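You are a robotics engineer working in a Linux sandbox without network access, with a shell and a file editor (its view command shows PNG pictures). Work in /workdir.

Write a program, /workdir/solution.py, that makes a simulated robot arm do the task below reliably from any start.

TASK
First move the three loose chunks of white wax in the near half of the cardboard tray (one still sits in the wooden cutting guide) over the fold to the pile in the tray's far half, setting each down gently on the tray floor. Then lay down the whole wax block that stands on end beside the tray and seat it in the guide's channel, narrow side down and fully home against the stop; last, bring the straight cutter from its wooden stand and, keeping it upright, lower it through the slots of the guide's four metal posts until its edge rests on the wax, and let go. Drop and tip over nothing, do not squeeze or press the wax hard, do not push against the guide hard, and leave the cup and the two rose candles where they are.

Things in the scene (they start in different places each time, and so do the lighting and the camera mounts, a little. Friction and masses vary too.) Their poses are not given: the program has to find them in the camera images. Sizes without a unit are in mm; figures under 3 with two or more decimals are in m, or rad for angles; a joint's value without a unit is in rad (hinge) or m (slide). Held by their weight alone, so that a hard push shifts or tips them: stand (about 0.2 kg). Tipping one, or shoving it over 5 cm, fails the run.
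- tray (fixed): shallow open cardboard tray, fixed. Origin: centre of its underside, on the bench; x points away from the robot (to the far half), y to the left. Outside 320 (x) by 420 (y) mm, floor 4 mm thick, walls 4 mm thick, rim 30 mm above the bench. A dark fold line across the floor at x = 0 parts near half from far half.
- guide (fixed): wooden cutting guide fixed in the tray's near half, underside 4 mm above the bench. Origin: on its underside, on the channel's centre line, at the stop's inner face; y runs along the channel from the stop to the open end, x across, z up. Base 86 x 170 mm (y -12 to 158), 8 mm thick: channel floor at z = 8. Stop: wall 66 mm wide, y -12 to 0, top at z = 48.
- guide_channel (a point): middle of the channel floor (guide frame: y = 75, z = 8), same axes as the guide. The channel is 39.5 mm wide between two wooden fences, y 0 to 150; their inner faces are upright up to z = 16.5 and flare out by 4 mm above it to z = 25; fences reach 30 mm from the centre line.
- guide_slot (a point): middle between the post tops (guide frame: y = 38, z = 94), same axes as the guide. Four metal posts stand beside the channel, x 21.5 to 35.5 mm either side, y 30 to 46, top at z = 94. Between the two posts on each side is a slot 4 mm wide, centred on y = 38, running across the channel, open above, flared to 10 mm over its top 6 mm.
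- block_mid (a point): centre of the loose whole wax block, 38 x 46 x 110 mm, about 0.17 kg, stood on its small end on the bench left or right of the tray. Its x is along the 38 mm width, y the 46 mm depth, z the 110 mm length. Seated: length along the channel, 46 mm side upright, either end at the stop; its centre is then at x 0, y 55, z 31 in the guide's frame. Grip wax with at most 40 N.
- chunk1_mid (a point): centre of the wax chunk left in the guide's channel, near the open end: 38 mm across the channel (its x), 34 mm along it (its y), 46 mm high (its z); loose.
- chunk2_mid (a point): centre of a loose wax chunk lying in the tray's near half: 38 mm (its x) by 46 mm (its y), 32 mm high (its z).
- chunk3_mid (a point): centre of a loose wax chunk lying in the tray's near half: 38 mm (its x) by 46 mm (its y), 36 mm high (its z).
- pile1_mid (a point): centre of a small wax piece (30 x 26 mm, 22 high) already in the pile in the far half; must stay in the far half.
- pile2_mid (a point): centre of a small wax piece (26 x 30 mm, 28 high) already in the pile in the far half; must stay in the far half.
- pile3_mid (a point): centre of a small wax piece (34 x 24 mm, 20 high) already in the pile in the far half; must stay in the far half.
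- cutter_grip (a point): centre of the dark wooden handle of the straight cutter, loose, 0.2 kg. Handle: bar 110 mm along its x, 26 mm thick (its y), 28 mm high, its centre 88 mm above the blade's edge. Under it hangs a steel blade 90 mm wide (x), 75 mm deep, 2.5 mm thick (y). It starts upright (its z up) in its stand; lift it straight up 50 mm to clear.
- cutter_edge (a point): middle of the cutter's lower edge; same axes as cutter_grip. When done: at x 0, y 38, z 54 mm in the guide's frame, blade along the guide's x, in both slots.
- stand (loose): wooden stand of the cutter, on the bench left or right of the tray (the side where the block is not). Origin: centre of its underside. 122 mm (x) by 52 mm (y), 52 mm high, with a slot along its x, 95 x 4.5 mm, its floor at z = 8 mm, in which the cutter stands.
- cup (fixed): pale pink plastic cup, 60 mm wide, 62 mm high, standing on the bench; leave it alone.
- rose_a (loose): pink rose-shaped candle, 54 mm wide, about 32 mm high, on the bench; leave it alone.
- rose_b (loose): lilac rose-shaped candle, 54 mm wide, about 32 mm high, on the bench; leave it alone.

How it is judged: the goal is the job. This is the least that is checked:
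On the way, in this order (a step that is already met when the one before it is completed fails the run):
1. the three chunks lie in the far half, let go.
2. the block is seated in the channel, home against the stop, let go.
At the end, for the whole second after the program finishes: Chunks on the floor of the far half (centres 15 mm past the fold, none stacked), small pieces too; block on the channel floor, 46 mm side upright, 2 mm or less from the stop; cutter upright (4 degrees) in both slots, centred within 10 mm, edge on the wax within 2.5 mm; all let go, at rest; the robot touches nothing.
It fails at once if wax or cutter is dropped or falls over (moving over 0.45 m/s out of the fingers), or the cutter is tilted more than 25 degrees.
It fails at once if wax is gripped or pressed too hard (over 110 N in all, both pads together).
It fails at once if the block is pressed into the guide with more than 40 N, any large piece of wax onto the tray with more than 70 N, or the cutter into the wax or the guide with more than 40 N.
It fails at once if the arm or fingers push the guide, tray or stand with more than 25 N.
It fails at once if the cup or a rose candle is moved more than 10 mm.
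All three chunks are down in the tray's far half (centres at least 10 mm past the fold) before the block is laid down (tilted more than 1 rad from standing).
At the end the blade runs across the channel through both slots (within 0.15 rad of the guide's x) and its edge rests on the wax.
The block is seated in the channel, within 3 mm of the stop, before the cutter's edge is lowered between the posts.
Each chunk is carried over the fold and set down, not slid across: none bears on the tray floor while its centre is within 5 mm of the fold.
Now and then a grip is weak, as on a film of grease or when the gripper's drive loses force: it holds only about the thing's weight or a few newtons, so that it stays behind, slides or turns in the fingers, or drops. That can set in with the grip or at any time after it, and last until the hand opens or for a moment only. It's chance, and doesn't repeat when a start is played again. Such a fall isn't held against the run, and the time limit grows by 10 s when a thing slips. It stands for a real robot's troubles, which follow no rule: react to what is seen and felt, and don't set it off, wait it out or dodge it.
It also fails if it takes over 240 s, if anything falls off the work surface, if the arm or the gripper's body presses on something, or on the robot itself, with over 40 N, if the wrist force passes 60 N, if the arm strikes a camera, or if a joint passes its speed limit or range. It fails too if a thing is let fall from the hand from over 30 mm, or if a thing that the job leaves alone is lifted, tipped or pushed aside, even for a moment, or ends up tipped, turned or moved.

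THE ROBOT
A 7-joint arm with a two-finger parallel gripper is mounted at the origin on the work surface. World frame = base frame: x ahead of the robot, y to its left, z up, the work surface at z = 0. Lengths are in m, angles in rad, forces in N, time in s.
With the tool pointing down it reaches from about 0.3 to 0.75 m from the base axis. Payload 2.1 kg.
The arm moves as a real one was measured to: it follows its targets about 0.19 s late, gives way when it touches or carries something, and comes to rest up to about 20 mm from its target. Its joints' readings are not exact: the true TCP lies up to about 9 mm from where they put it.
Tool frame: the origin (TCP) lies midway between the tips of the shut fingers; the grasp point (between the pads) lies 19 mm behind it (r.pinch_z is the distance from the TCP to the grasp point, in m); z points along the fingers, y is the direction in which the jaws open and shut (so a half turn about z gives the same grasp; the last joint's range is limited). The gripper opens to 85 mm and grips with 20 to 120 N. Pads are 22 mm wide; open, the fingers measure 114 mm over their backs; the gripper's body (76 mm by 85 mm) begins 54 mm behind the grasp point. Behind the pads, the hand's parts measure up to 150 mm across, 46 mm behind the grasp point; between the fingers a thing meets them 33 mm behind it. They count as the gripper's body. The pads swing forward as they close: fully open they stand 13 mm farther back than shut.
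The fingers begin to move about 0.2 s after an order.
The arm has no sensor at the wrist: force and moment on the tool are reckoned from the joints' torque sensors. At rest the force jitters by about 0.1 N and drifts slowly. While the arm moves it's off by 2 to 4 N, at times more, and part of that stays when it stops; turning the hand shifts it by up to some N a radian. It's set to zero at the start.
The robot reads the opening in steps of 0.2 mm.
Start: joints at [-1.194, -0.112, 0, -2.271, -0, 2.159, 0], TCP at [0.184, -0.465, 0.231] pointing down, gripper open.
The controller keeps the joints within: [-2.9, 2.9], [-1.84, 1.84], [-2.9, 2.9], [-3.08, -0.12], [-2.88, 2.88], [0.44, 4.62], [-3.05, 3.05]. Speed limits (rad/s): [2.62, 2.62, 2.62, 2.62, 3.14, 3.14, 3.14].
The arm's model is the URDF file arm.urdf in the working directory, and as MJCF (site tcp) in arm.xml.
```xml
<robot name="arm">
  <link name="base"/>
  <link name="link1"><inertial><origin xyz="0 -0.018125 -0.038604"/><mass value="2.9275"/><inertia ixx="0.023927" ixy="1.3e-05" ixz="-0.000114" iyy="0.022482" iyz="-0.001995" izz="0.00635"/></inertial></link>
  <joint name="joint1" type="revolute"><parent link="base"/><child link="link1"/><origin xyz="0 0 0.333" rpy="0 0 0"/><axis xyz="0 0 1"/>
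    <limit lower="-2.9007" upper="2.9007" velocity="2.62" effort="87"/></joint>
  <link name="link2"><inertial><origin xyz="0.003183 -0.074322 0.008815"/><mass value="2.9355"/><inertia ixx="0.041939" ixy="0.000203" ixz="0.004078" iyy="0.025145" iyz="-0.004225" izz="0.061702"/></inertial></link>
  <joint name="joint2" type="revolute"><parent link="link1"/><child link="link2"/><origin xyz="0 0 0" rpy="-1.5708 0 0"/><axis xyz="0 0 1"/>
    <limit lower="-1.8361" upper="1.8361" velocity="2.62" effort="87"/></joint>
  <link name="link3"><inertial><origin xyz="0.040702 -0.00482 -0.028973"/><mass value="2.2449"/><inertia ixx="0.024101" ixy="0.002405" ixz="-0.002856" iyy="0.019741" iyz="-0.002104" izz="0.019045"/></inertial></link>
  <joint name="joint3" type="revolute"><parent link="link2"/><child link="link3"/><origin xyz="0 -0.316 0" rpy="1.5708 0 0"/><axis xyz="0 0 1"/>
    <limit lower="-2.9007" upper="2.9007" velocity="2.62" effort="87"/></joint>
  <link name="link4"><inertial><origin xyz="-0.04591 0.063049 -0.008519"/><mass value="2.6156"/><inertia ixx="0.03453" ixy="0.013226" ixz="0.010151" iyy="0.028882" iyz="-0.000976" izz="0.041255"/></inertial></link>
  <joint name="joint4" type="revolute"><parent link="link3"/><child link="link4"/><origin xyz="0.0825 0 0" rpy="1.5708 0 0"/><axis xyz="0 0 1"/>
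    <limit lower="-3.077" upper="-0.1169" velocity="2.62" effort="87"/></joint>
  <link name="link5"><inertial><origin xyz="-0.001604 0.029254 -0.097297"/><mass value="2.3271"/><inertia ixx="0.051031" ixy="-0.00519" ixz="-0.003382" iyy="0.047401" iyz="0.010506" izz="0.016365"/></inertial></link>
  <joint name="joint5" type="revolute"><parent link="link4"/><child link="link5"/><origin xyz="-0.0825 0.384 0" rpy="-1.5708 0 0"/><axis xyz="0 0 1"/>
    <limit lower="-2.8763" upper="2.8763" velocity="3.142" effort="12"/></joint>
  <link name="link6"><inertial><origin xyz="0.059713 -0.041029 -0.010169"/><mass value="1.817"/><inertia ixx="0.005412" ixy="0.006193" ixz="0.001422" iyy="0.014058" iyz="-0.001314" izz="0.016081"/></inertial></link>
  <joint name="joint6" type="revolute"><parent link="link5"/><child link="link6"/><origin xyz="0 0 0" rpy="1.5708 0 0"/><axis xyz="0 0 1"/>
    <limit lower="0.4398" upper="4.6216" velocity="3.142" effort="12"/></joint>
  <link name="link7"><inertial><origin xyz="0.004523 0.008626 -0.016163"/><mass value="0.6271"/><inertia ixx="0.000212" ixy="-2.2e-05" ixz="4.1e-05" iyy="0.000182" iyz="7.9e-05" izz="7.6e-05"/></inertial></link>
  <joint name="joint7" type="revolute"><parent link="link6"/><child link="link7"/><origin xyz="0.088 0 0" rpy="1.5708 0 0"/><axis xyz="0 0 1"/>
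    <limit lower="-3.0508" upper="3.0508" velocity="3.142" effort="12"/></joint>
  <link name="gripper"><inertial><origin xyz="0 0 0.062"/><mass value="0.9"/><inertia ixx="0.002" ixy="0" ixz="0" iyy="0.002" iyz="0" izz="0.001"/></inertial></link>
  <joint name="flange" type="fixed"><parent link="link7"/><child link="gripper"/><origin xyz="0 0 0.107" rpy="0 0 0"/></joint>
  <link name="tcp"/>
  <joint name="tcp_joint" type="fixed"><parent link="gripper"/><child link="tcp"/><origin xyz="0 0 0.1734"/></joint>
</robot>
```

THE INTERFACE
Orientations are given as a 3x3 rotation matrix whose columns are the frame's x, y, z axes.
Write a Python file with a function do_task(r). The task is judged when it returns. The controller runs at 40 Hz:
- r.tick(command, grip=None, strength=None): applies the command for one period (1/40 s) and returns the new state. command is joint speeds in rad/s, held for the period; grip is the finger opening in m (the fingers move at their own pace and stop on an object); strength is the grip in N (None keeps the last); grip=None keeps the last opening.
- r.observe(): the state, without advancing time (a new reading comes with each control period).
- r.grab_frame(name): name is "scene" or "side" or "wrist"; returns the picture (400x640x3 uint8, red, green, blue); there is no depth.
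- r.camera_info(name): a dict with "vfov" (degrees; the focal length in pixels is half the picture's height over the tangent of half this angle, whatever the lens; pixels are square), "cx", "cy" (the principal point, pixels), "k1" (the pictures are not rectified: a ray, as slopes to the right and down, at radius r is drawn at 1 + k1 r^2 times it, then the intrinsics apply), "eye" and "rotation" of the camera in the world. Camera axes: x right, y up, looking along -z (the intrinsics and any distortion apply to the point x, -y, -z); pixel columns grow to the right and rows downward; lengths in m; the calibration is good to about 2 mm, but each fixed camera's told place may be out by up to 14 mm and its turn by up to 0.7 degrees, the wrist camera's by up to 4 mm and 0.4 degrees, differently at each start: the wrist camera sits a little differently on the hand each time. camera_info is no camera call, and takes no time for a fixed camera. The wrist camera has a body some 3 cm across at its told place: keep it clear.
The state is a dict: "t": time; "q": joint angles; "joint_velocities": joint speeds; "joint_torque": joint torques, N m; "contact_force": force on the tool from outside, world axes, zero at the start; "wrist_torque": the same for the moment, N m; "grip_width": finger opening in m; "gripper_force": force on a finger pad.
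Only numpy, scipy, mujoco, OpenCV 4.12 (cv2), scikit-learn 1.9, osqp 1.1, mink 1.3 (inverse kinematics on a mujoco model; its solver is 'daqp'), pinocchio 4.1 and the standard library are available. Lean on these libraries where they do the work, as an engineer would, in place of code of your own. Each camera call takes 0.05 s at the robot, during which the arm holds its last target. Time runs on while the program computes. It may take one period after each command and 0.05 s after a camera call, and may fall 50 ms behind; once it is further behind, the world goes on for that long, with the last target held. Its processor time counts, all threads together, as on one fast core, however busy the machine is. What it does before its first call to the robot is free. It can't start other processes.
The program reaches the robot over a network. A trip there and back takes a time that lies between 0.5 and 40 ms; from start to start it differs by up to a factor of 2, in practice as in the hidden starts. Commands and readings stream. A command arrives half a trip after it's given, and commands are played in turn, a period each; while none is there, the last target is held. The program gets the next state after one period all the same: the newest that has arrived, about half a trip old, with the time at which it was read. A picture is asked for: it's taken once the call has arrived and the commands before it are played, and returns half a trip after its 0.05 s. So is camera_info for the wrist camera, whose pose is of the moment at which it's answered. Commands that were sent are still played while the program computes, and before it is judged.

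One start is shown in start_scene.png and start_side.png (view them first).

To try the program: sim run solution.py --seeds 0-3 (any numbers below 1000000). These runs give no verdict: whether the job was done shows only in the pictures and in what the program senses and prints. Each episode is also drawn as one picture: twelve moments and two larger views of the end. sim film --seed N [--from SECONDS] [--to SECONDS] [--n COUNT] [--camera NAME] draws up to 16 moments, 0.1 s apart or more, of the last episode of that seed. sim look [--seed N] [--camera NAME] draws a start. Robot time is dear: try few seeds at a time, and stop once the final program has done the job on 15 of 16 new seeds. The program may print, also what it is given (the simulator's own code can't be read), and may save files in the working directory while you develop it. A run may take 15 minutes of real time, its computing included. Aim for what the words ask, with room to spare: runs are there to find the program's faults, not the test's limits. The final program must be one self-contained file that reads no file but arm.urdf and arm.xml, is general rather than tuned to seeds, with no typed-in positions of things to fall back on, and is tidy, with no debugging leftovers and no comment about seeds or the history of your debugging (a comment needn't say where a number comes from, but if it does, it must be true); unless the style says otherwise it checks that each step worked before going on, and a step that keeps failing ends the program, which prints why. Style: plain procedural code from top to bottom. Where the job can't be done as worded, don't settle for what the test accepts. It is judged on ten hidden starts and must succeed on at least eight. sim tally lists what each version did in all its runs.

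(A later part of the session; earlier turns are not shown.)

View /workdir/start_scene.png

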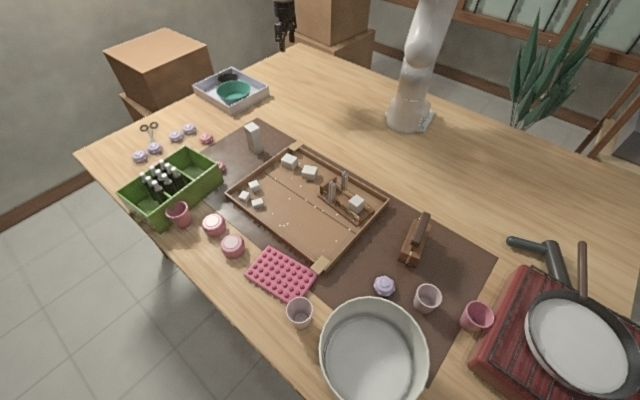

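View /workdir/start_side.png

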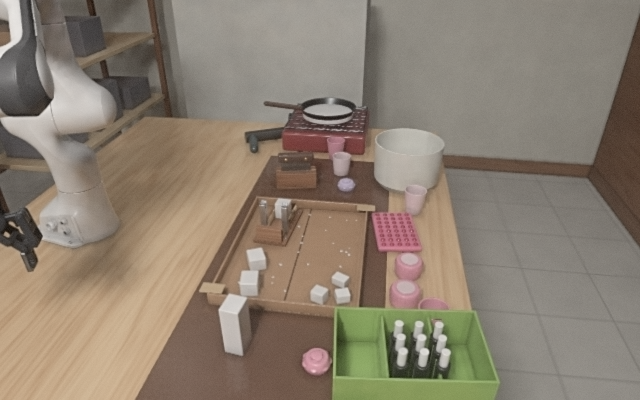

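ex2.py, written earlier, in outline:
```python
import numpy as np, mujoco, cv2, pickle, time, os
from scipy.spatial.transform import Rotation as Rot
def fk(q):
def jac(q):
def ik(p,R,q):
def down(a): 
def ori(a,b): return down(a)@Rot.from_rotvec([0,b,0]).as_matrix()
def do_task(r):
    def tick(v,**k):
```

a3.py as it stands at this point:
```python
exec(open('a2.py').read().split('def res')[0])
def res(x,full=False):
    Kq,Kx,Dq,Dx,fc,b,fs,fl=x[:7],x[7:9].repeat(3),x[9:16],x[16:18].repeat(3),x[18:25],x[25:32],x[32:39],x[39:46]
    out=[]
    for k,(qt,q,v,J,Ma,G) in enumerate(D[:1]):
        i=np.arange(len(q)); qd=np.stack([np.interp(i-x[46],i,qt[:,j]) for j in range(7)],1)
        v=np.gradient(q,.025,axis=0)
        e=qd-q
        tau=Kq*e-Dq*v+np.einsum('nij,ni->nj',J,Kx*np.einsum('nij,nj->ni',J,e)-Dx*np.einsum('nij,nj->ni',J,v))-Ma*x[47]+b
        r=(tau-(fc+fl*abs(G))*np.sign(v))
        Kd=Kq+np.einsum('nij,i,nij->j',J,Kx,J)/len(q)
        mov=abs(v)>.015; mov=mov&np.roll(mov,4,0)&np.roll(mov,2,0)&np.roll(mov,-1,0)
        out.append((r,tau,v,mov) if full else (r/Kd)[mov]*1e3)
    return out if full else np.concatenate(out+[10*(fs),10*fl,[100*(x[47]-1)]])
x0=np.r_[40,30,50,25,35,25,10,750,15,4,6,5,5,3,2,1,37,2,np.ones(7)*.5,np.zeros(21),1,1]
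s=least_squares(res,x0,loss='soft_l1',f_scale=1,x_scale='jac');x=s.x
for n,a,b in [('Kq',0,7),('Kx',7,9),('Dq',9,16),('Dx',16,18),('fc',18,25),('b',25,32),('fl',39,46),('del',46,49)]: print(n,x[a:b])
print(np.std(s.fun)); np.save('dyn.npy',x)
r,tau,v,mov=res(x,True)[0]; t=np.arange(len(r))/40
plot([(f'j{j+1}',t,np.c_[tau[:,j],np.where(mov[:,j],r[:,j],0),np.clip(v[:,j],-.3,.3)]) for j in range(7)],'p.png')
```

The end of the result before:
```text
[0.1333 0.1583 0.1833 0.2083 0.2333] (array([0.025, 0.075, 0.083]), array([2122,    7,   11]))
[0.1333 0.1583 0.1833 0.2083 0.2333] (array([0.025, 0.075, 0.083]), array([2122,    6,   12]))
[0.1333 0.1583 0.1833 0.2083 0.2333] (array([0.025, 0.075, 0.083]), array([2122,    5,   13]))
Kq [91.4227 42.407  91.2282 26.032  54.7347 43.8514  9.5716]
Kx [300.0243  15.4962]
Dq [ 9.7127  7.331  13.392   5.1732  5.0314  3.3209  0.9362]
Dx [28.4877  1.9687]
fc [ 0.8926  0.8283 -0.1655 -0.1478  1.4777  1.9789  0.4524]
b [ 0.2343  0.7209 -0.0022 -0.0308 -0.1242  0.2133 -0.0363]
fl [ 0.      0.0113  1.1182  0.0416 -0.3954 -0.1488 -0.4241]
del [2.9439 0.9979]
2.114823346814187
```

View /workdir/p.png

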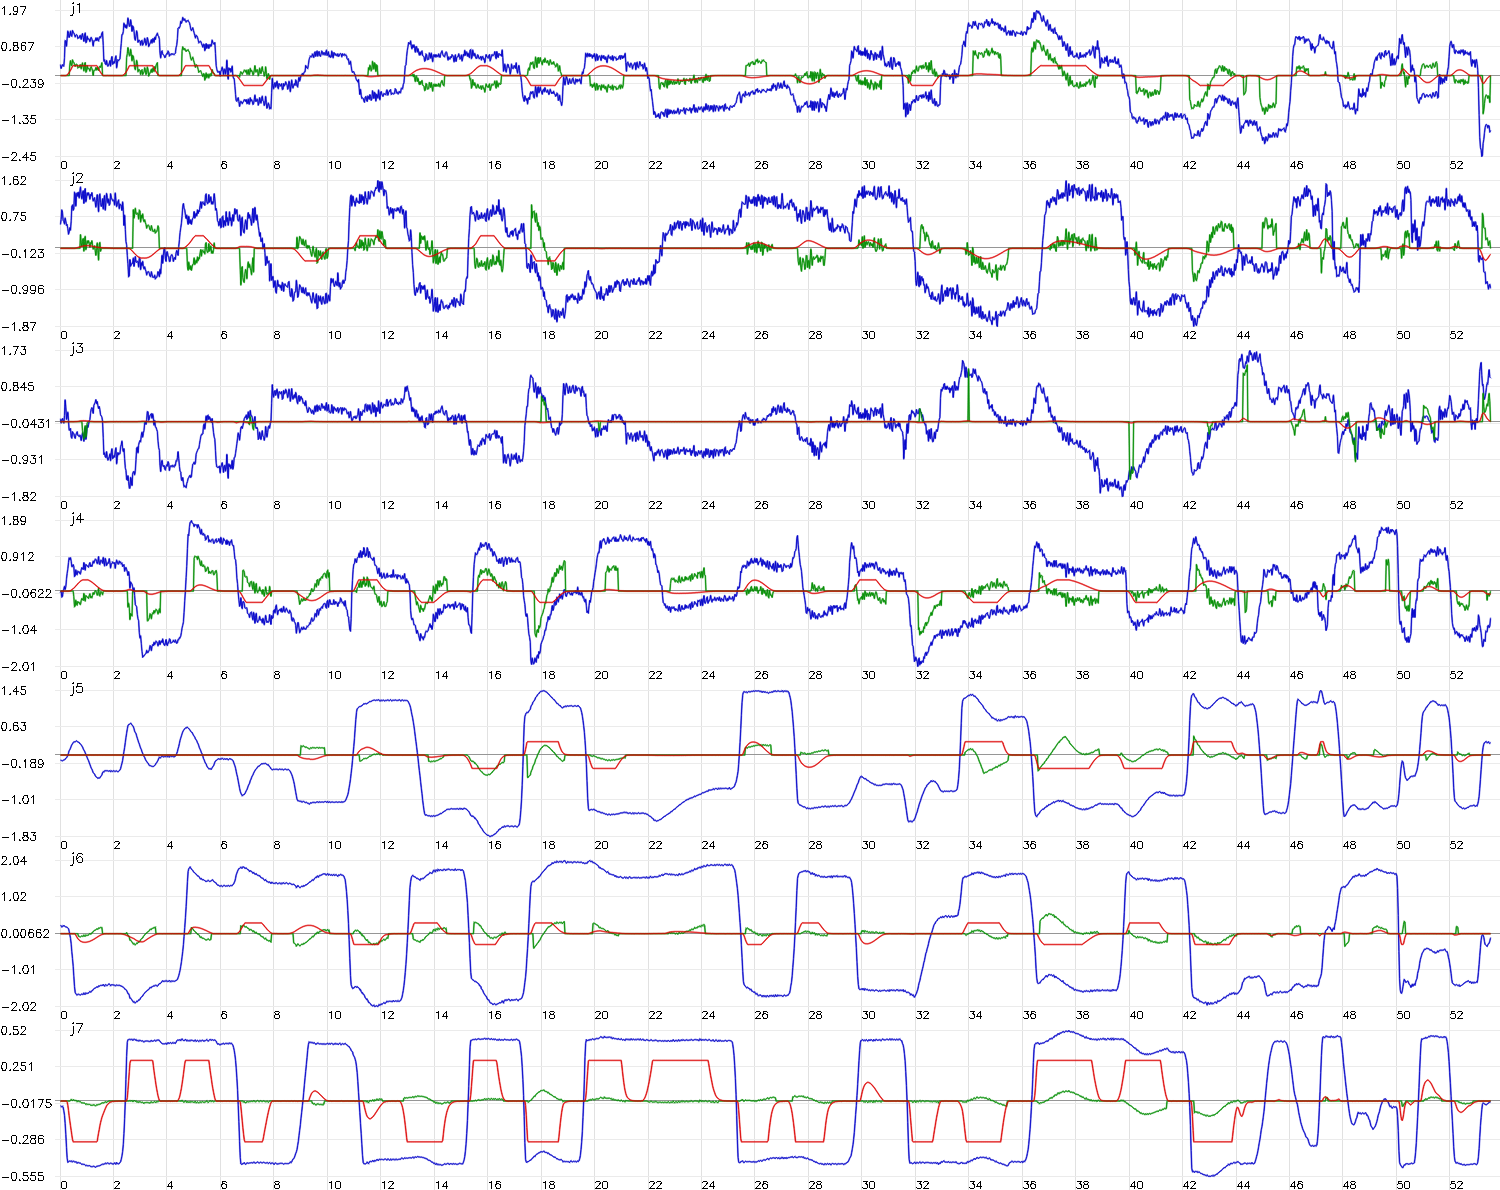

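```bash
cd /workdir; python - <<'E'
s=open('a3.py').read()
s=s.replace("        e=qd-q\n","        e=qd-q\n        J=J.copy(); J[:,:3]+=np.cross(J[:,3:],-x[48]*Z[:,:,None],axis=1)\n").replace("def res","Z=np.array([fk(x)[1][:,2] for x in D[0][1]])\ndef res").replace("np.zeros(21),1,1]","np.zeros(21),2.5,1,.17]").replace("10*fl","1000*fl")
open('a3.py','w').write(s)
E
python a3.py
```

View /workdir/p.png

```text
  File "/workdir/a3.py", line 1
    exec(open('a2.py').read().split('Z=np.array([fk(x)[1][:,2] for x in D[0][1]])
                                    ^
SyntaxError: unterminated string literal (detected at line 1)
```

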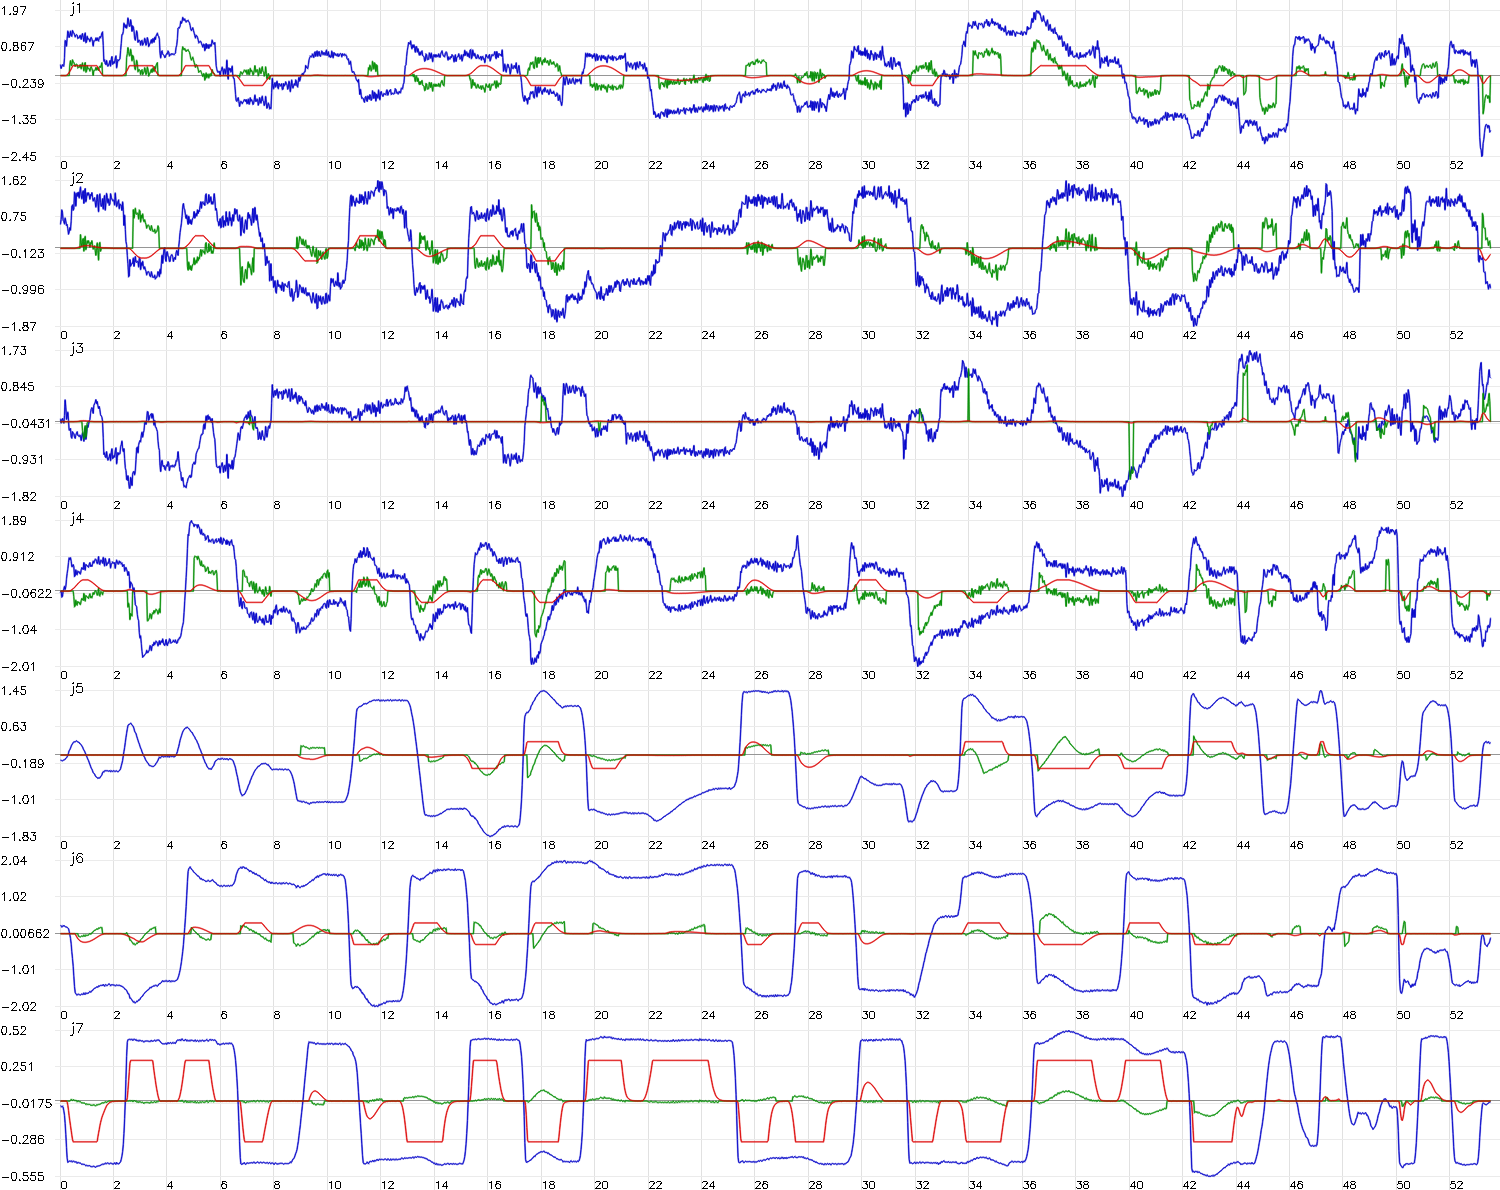

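```bash
cd /workdir; sed -i '1,2d' a3.py; sed -i "1i exec(open('a2.py').read().split('def res')[0])" a3.py; python a3.py
```

```text
[0.1333 0.1583 0.1833 0.2083 0.2333] (array([0.025, 0.075, 0.083]), array([2122,    7,   11]))
[0.1333 0.1583 0.1833 0.2083 0.2333] (array([0.025, 0.075, 0.083]), array([2122,    6,   12]))
[0.1333 0.1583 0.1833 0.2083 0.2333] (array([0.025, 0.075, 0.083]), array([2122,    5,   13]))
Kq [37.0818 28.3632 51.8537 24.3516 30.6087 26.1157  8.0277]
Kx [395.0412  13.4807]
Dq [4.8633 6.5919 5.4709 5.4049 2.9179 2.1722 0.8213]
Dx [36.7326  1.7694]
fc [0.7469 0.7612 0.7411 0.9479 0.6487 0.9249 0.3852]
b [ 0.1443  0.7582  0.0674 -0.1183 -0.0586  0.0646 -0.0311]
fl [ 0.      0.0106 -0.      0.001  -0.0002 -0.0233 -0.0001]
del [2.7554 0.9963 0.1661]
1.2693702468914805
```

```bash
cd /workdir; cat > a4.py <<'E'
exec(open('a3.py').read().split('x0=np.r_')[0])
K0=np.r_[40,30,50,25,35,25,10,400,15]
def full(y): return np.r_[K0,y[:7],37,2,y[7:21],np.zeros(14),y[21],1,.1734]
s=least_squares(lambda y:res(full(y)),np.r_[4,6,5,5,3,2,1,np.ones(7)*.7,np.zeros(7),2.5],loss='soft_l1',f_scale=1,x_scale='jac');x=full(s.x)
for n,a,b in [('Dq',9,16),('fc',18,25),('b',25,32),('del',46,49)]: print(n,x[a:b])
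print(np.std(s.fun)); np.save('dyn.npy',x)
r,tau,v,mov=res(x,True)[0]; t=np.arange(len(r))/40
plot([(f'j{j+1}',t,np.c_[tau[:,j],np.where(mov[:,j],r[:,j],0),np.clip(v[:,j],-.3,.3)]) for j in range(7)],'p.png')
E
python a4.py
```

View /workdir/p.png

```text
[0.1333 0.1583 0.1833 0.2083 0.2333] (array([0.025, 0.075, 0.083]), array([2122,    7,   11]))
[0.1333 0.1583 0.1833 0.2083 0.2333] (array([0.025, 0.075, 0.083]), array([2122,    6,   12]))
[0.1333 0.1583 0.1833 0.2083 0.2333] (array([0.025, 0.075, 0.083]), array([2122,    5,   13]))
Dq [5.2326 7.0906 5.0091 5.5688 3.3507 2.0335 1.0235]
fc [0.7748 1.0868 0.7766 0.9735 0.7292 0.8626 0.4492]
b [ 0.1473  0.776   0.0827 -0.1232 -0.0634  0.0542 -0.038 ]
del [2.7473 1.     0.1734]
1.3125060456808322
```

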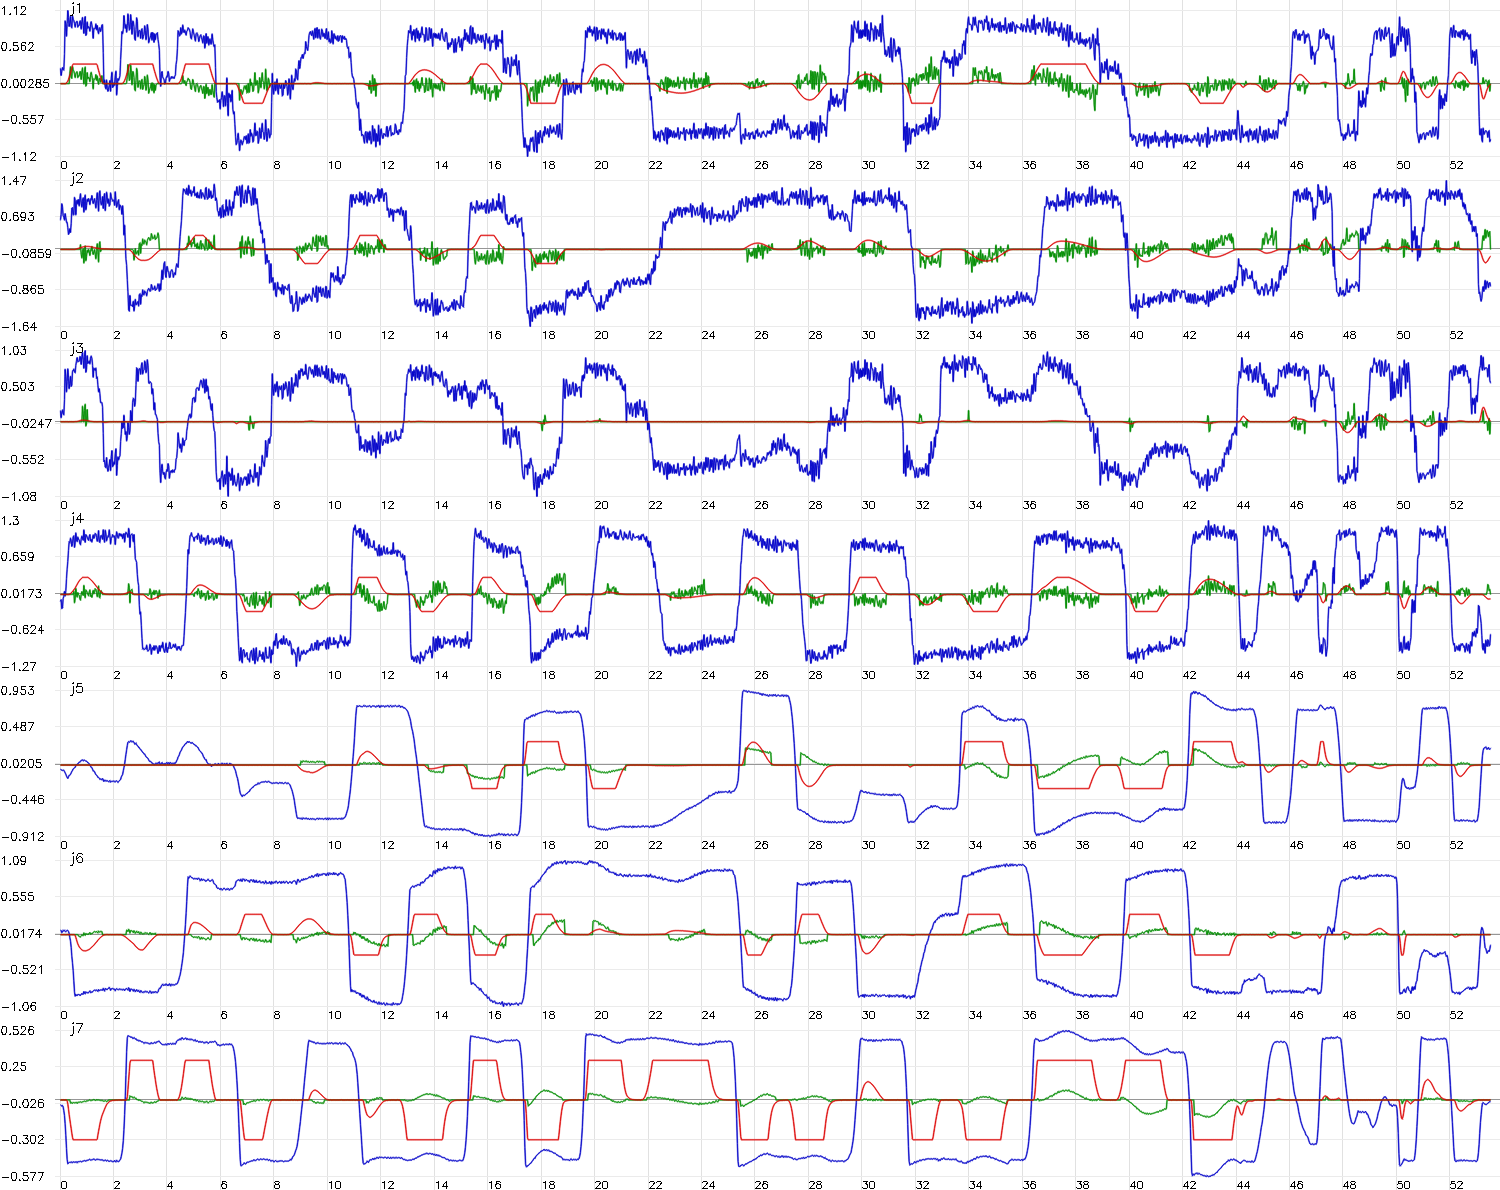

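```bash
cd /workdir; cat > a5.py <<'E'
import pickle; from ex2 import *
from scipy.optimize import least_squares
from scipy.spatial import cKDTree
def blobs(im):
    f=im.astype(np.float32); b=f[...,2]; bg=cv2.medianBlur(im,21).astype(np.float32)
    dd=b-bg[...,2]; n,lab,st,c=cv2.connectedComponentsWithStats((dd>35).astype(np.uint8)); out=[]
    for i in range(1,n):
        x,y,w,h,a=st[i]
        if 5<=a<130 and max(w,h)<15 and a>.4*w*h and x>3 and y>3 and x+w<636 and y+h<396:
            B=bg[y+h//2,x+w//2]; P=dd[y-3:y+h+3,x-3:x+w+3]
            ring=np.r_[P[0],P[-1],P[:,0],P[:,-1]]
            if B[0]>1.25*B[2] and B[0]>90 and abs(ring).max()<22:
                W=np.clip(P-12,0,40); yy,xx=np.mgrid[y-3:y+h+3,x-3:x+w+3]; out.append([(W*xx).sum()/W.sum(),(W*yy).sum()/W.sum()])
    return np.array(out).reshape(-1,2)
def grav(q):
    d.qpos[:]=q;d.qvel[:]=0;mujoco.mj_forward(m,d);return d.qfrc_bias.copy()
for f in ['ex2_2','ex2_3','ex2_4']:
    log,sh,fx=pickle.load(open(f'd/{f}.pkl','rb'))
    ci=sh[0][1]; F=200/np.tan(np.radians(ci['vfov'])/2)
    Q=[s[2]['q'] for s in sh]; G=[grav(q) for q in Q]
    ms=[]
    for s in sh:
        p,R=fk(s[2]['q']); ms.append(np.r_[R.T@(s[1]['eye']-p),Rot.from_matrix(R.T@s[1]['rotation']).as_rotvec()])
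    print('mount',np.mean(ms,0),np.std(ms,0)*1e3); ms=np.mean(ms,0); t0=ms[:3];R0=Rot.from_rotvec(ms[3:]).as_matrix()
    rays=[]
    for s in sh:
        u=(blobs(s[0])-[ci['cx'],ci['cy']])/F; x=u.copy()
        for _ in range(8): x=u/(1+ci['k1']*(x**2).sum(1,keepdims=True))
        rays.append(np.c_[x[:,0],-x[:,1],-np.ones(len(x))])
    def cams(x):
        for q,g in zip(Q,G):
            p,R=fk(q+x[:7]*1e-3-x[13:20]*1e-4*g); yield p+R@(t0+x[7:10]*1e-3),R@Rot.from_rotvec(x[10:13]*1e-3).as_matrix()@R0
    def pts(x):
        o=[]
        for (e,R),r in zip(cams(x),rays):
            w=r@R.T; o.append((e+w*((.0055+x[20]*1e-3-e[2])/w[:,2])[:,None])[:,:2])
        return np.vstack(o)
    vid=np.concatenate([[i]*len(r) for i,r in enumerate(rays)]).astype(int)
    for flex in (0,1):
      x=np.zeros(21)
      for tol in [.008,.006,.004,.003,.002]:
        P=pts(x); pr=np.array([p for p in cKDTree(P).query_pairs(tol) if vid[p[0]]!=vid[p[1]]])
        sig=np.r_[[8]*7,[3]*3,[5]*3,[2*flex+1e-3]*7,.5]
        def res(x):
            P=pts(x); return np.r_[((P[pr[:,0]]-P[pr[:,1]])*1e3).ravel(),x/sig]
        if tol==.008: print('raw rms',np.sqrt(np.mean(res(x)[:-21]**2)))
        s=least_squares(res,x,loss='soft_l1',f_scale=.5);x=s.x
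      print(f,len(pr),'rms',np.sqrt(np.mean(s.fun[:-21]**2)),'\n off',x[:7].round(1),'mount',x[7:13].round(1),'flex',x[13:20].round(2),x[20].round(1))
    r=s.fun[:-21].reshape(-1,2)
    print(np.array([(r[vid[pr[:,0]]==i].sum(0)-r[vid[pr[:,1]]==i].sum(0))/max(1,(vid[pr]==i).sum()) for i in range(15)]).T.round(2))
    print('tcp err',[((fk(q+x[:7]*1e-3-x[13:20]*1e-4*g)[0]-fk(q)[0])*1e3).round(1) for q,g in list(zip(Q,G))[3:18:4]])
E
python a5.py
```

```text
mount [-0.0758  0.0175 -0.1418  2.0569 -2.06   -0.3135] [0.009  0.0088 0.0086 0.0363 0.0322 0.0322]
raw rms 3.7705263281744807
ex2_2 579 rms 0.18766458670647967 
 off [ 0.   1.7  7.3 -0.5 18.5 -1.  -1. ] mount [-3.7  1.6 -1.6 -2.1  0.7 -0.2] flex [0. 0. 0. 0. 0. 0. 0.] -0.5
raw rms 3.7705263281744807
ex2_2 579 rms 0.144227705634447 
 off [ 0.  -3.2  6.9 -3.9 18.9  0.5 -1. ] mount [-3.4  1.5 -1.3 -2.2  0.1 -0.2] flex [ 0.    0.5   0.15 -0.09  3.66  5.49  0.02] -0.1
[[ 0.09 -0.04 -0.07 -0.02  0.04 -0.13  0.01  0.03  0.01 -0.02  0.03 -0.01 -0.01 -0.01  0.02]
 [ 0.02 -0.02 -0.01  0.05  0.01  0.04  0.07 -0.   -0.01  0.02 -0.04  0.04  0.02 -0.   -0.07]]
tcp err [array([-2.7,  6. , -0.7]), array([-6. ,  4.5, -2.5]), array([-1.4,  6.9,  0. ]), array([ 0.2,  4. , -1.3])]
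mount [-0.0758  0.0175 -0.1418  2.0569 -2.06   -0.3135] [0.0067 0.0102 0.011  0.0318 0.03   0.032 ]
raw rms 3.5655010251065975
ex2_3 612 rms 0.17575522620657857 
 off [-0.   3.3  7.2  0.3 18.5 -1.   1.1] mount [-0.   1.9  0.4  4.3 -1.7  0.7] flex [-0.  0.  0.  0.  0.  0.  0.] -1.0
raw rms 3.5655010251065975
ex2_3 612 rms 0.14714182861246514 
 off [-0.  -3.2  7.  -3.  18.8  0.1  1. ] mount [ 0.3  1.8  0.5  4.1 -2.1  0.7] flex [0.   0.69 0.21 0.38 1.25 3.52 0.01] -0.1
[[ 0.05 -0.   -0.03  0.03 -0.04 -0.07  0.01 -0.    0.01 -0.    0.04  0.   -0.06 -0.02  0.1 ]
 [ 0.02 -0.04  0.03  0.06 -0.02  0.02  0.14 -0.04 -0.02  0.05 -0.   -0.03 -0.01  0.02 -0.08]]
tcp err [array([-2.9,  6. , -1.1]), array([-6.1,  4.4, -2.8]), array([-1.6,  7. , -0.3]), array([ 0.2,  4.1, -1.6])]
mount [-0.0758  0.0175 -0.1418  2.0569 -2.06   -0.3135] [0.0079 0.008  0.0081 0.026  0.0241 0.0291]
raw rms 3.640275583773289
ex2_4 498 rms 0.2129517281817162 
 off [-0.   1.   7.3 -1.  18.5 -0.9  3.6] mount [ 0.3  1.6 -4.4  2.7 -1.7  1.5] flex [-0.  0.  0.  0.  0.  0. -0.] -0.5
raw rms 3.640275583773289
ex2_4 498 rms 0.16462776803353726 
 off [-0.  -5.5  7.  -2.7 19.1  0.8  3.2] mount [ 0.6  1.3 -4.   2.  -1.8  1.4] flex [ 0.    0.74  0.35  1.58  1.6   2.78 -0.01] 0.0
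[[ 0.01  0.01  0.01  0.    0.04 -0.27  0.09  0.03 -0.01 -0.07  0.02 -0.05  0.02 -0.03 -0.01]
 [-0.    0.03 -0.04  0.08 -0.06  0.14  0.06 -0.02  0.    0.06 -0.05  0.08 -0.03  0.02 -0.06]]
tcp err [array([-3.4,  6. , -0.9]), array([-6.5,  4.2, -2.5]), array([-2.1,  7. , -0.2]), array([-0.6,  4.2, -1.4])]
```

```bash
cd /workdir; python -c "
import cv2,numpy as np,pickle
L=lambda f:pickle.load(open(f'd/{f}.pkl','rb'))[1]
a=L('ex2_3');b=L('ex2_4')
def c(s,x,y): return cv2.resize(s[0][y:y+200,x:x+300,::-1],None,fx=3,fy=3,interpolation=cv2.INTER_CUBIC)
cv2.imwrite('m0.png',np.vstack([np.hstack([c(a[3],200,80),c(b[3],200,80)]),np.hstack([c(a[7],150,110),c(b[8],130,0)]),np.hstack([c(a[16],230,110),c(b[14],180,110)])]))"
```

View /workdir/m0.png

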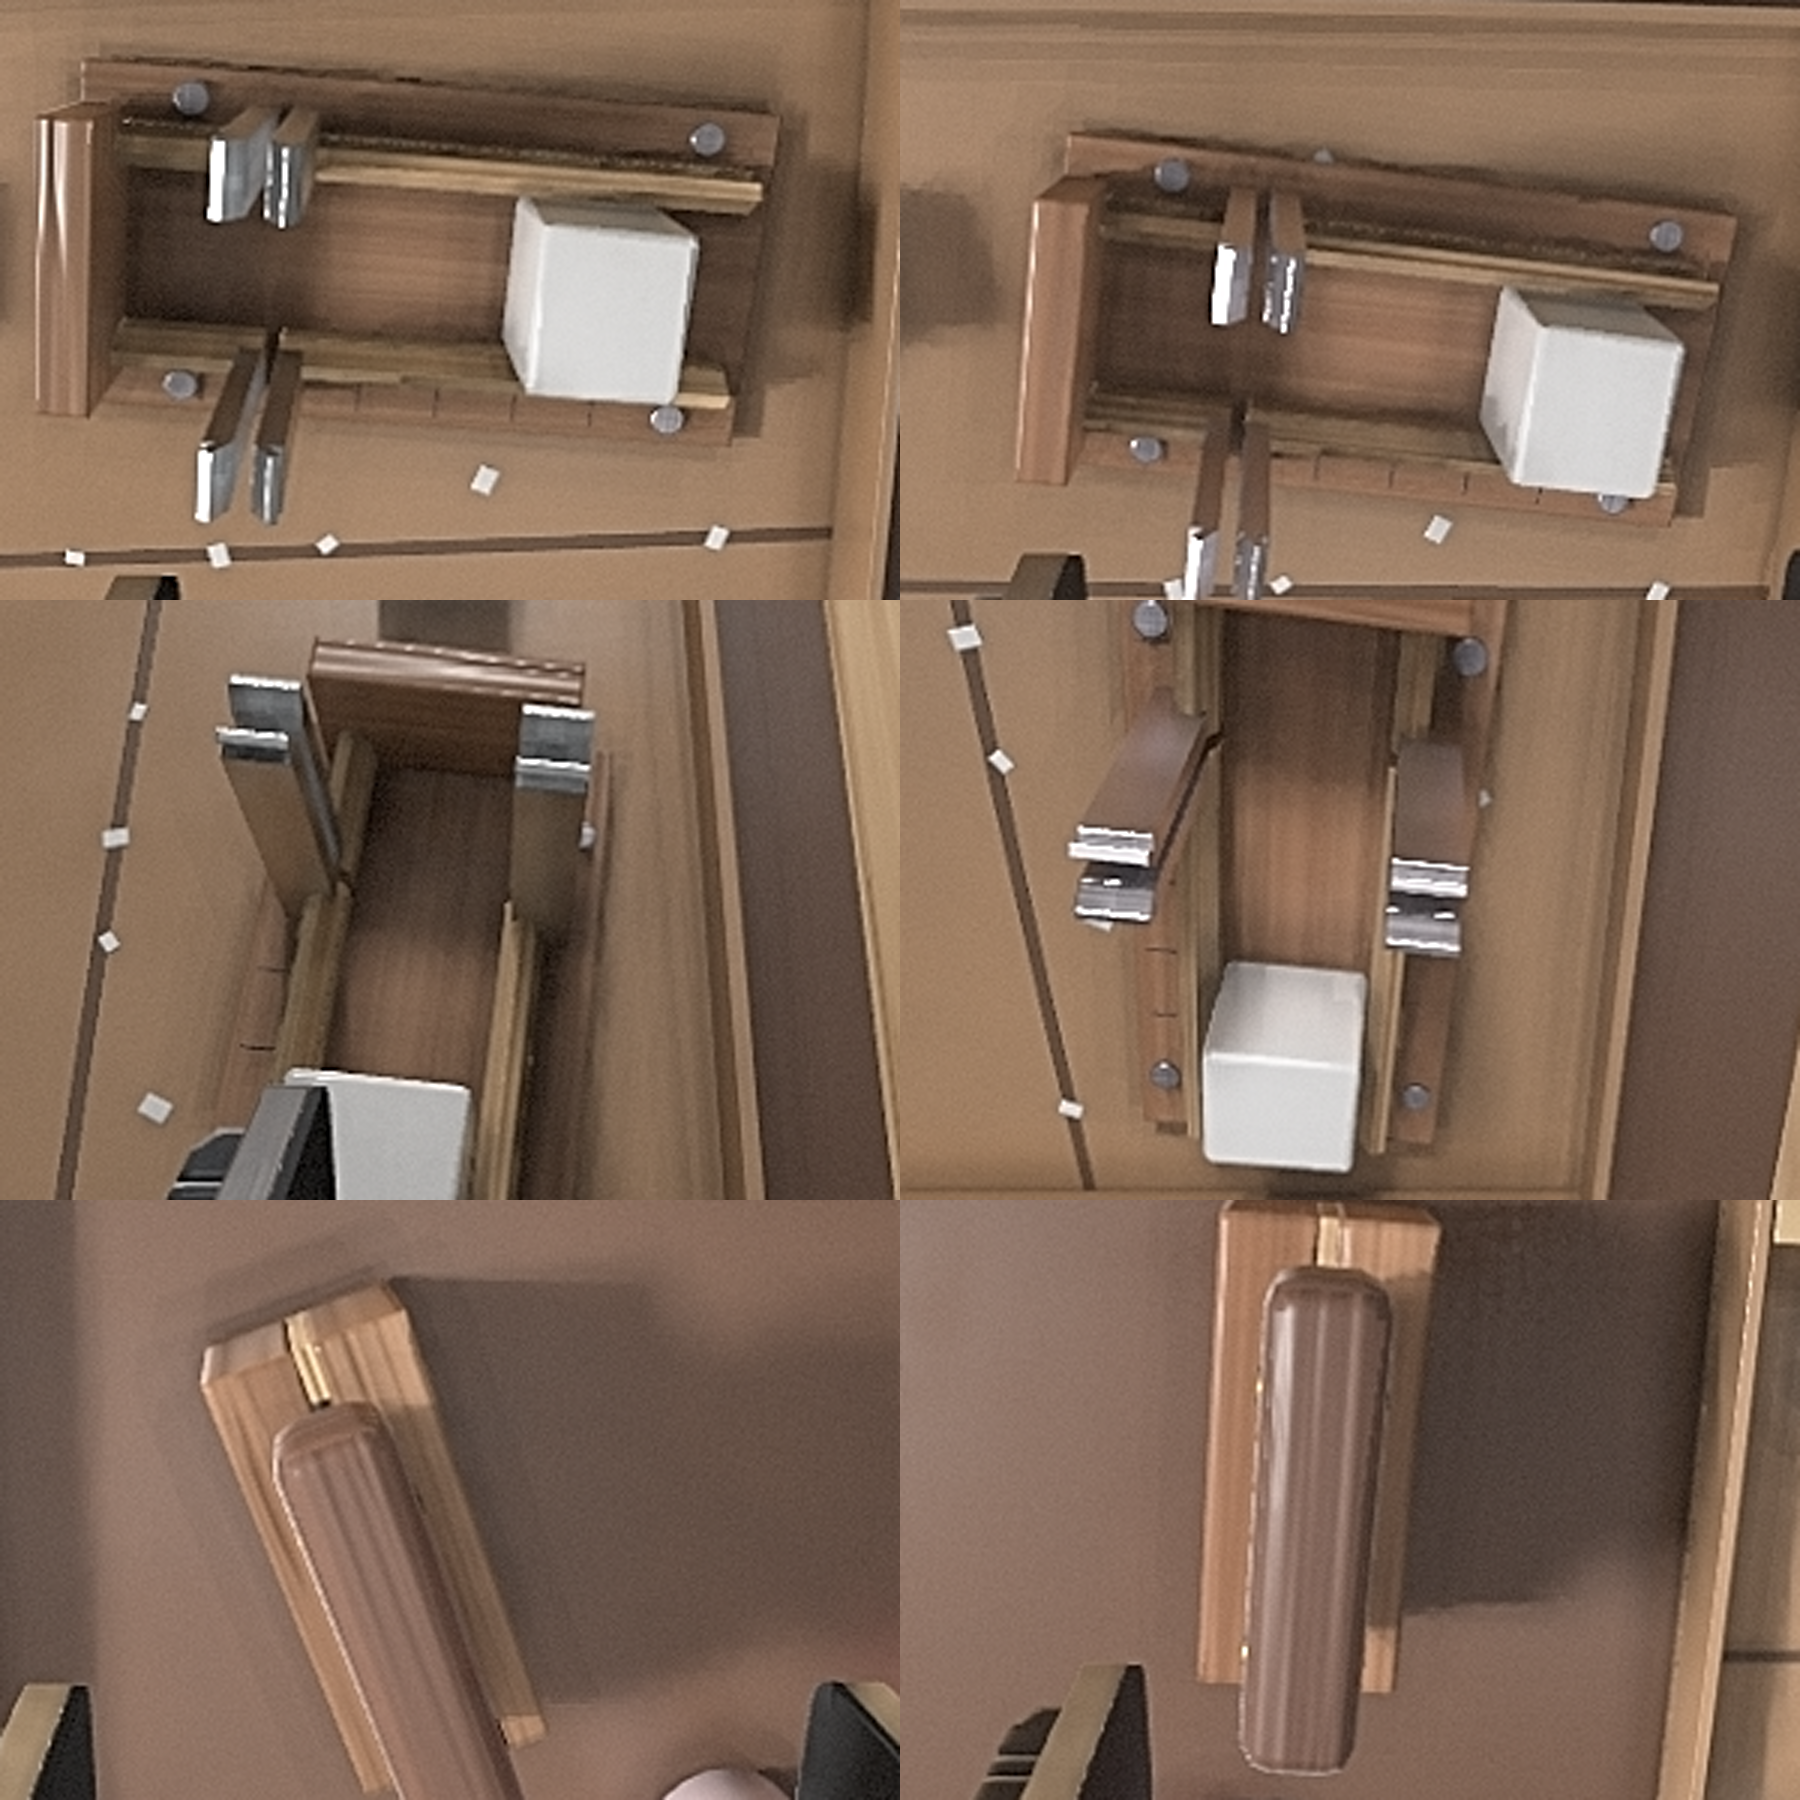

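```bash
cd /workdir; cat > a6.py <<'E'
exec(open('a5.py').read().split("for f in [")[0])
t0=np.array([-.0758,.0175,-.1418]);DS=[]
for f in ['ex2_2','ex2_3','ex2_4']:
    log,sh,fx=pickle.load(open(f'd/{f}.pkl','rb'))
    ci=sh[0][1]; F=200/np.tan(np.radians(ci['vfov'])/2)
    p,R=fk(sh[0][2]['q']); R0=R.T@ci['rotation']
    Q=[s[2]['q'] for s in sh]; G=[grav(q) for q in Q]; rays=[]
    for s in sh:
        u=(blobs(s[0])-[ci['cx'],ci['cy']])/F; x=u.copy()
        for _ in range(8): x=u/(1+ci['k1']*(x**2).sum(1,keepdims=True))
        rays.append(np.c_[x[:,0],-x[:,1],-np.ones(len(x))])
    DS.append((Q,G,rays,np.concatenate([[i]*len(r) for i,r in enumerate(rays)]).astype(int),sh))
def pts(x,k):
    o=[];mt=x[15+6*k:21+6*k]*1e-3
    for q,g,r in zip(*DS[k][:3]):
        p,R=fk(q+x[:7]*1e-3-x[7:14]*1e-4*g); e=p+R@(t0+mt[:3]);R=R@Rot.from_rotvec(mt[3:]).as_matrix()@R0
        w=r@R.T; o.append((e+w*((.005+x[14]*1e-3-e[2])/w[:,2])[:,None])[:,:2])
    return np.vstack(o)
for flex in (0,1):
    x=np.zeros(33); x[2]=7;x[4]=18
    for tol in [.006,.003,.002]:
        prs=[np.array([p for p in cKDTree(pts(x,k)).query_pairs(tol) if DS[k][3][p[0]]!=DS[k][3][p[1]]]) for k in range(3)]
        sig=np.r_[[30]*6,2,[3*flex+1e-3]*7,1,([6]*3+[8]*3)*3]
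        def res(x):
            o=[]
            for k,pr in enumerate(prs): P=pts(x,k);o.append(((P[pr[:,0]]-P[pr[:,1]])*1e3).ravel())
            return np.concatenate(o+[x/sig])
        s=least_squares(res,x,loss='soft_l1',f_scale=.3);x=s.x
    print('rms',np.sqrt(np.mean(s.fun[:-33]**2)),'off',x[:7].round(2),'flex',x[7:14].round(2),x[14].round(2),'\n',x[15:].reshape(3,6).round(2))
    print('tcp err',[((fk(q+x[:7]*1e-3-x[7:14]*1e-4*g)[0]-fk(q)[0])*1e3).round(1) for q,g in list(zip(*DS[0][:2]))[3:18:4]])
    ims=[]
    for k in range(3):
        mt=x[15+6*k:21+6*k]*1e-3; Rc=Rot.from_rotvec(mt[3:]).as_matrix()@R0
        im=np.median([s[0] for s in DS[k][4]],0).astype(np.uint8)[260:400,200:600,::-1]; im=cv2.resize(im,None,fx=4,fy=4,interpolation=cv2.INTER_CUBIC)
        for sy in (-1,1):
            P=np.array([[a,sy*.0427,b] for a,b in [(-.011,-.013),(.011,-.013),(.011,-.0505),(-.011,-.0505)]]); c=(P-t0-mt[:3])@Rc; u=np.c_[c[:,0],-c[:,1]]/-c[:,2:]; u=u*(1+ci['k1']*(u**2).sum(1,keepdims=True))*F+[ci['cx'],ci['cy']]
            cv2.polylines(im,[np.round((u-[200,260]+.5)*4-.5).astype(np.int32)],True,(0,255,0))
        ims.append(im)
    cv2.imwrite(f'm{flex}.png',np.vstack(ims))
E
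python a6.py
```

View /workdir/m1.png

```text
rms 0.1923898959688645 off [ 0.31  2.51  7.28 -0.14 18.5  -0.99  0.12] flex [0. 0. 0. 0. 0. 0. 0.] -0.35 
 [[-3.65  1.72 -1.5  -2.12  0.64 -1.29]
 [-0.04  1.88  0.43  4.29 -1.67  1.64]
 [ 0.3   1.34 -4.4   2.64 -1.66  5.02]]
tcp err [array([-1.8,  6.5, -1.4]), array([-5.4,  5. , -3.1]), array([-0.6,  7.2, -0.5]), array([ 1.4,  3.9, -1.9])]
rms 0.15173002216576204 off [ 0.22 -4.09  6.78 -4.09 19.08  0.78  0.11] flex [-0.    0.64  0.25  0.21  5.94  5.64  0.06] 0.41 
 [[-3.31  1.57 -1.2  -2.31 -0.01 -1.42]
 [ 0.27  1.76  0.74  4.12 -2.25  1.49]
 [ 0.61  1.19 -4.05  2.41 -2.23  4.93]]
tcp err [array([-3. ,  6. , -0.8]), array([-6.2,  4.5, -2.6]), array([-1.7,  6.9, -0.1]), array([-0.1,  4.1, -1.4])]
```

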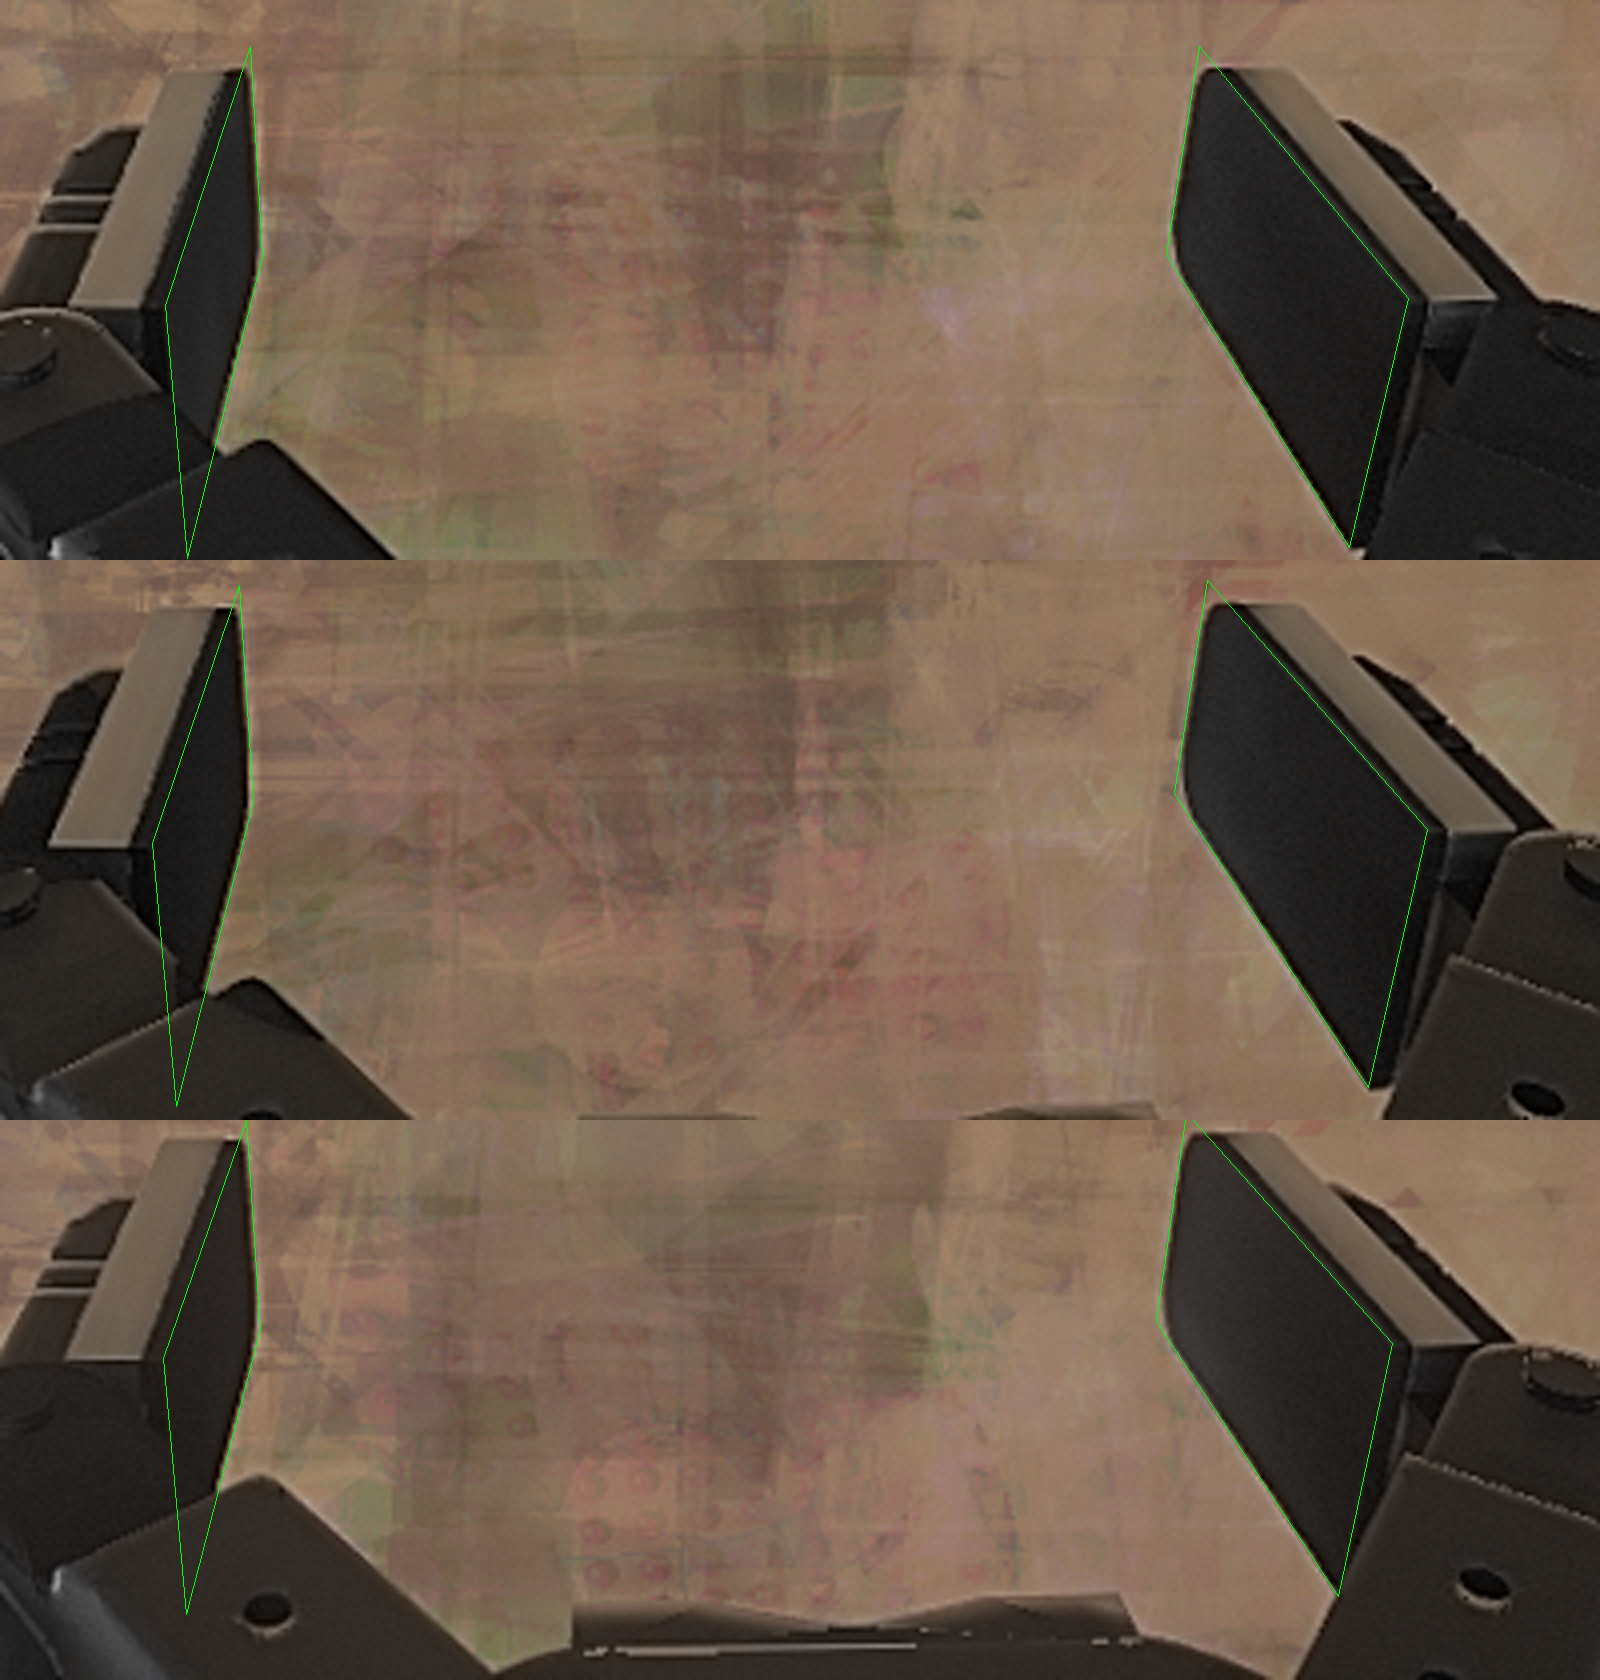

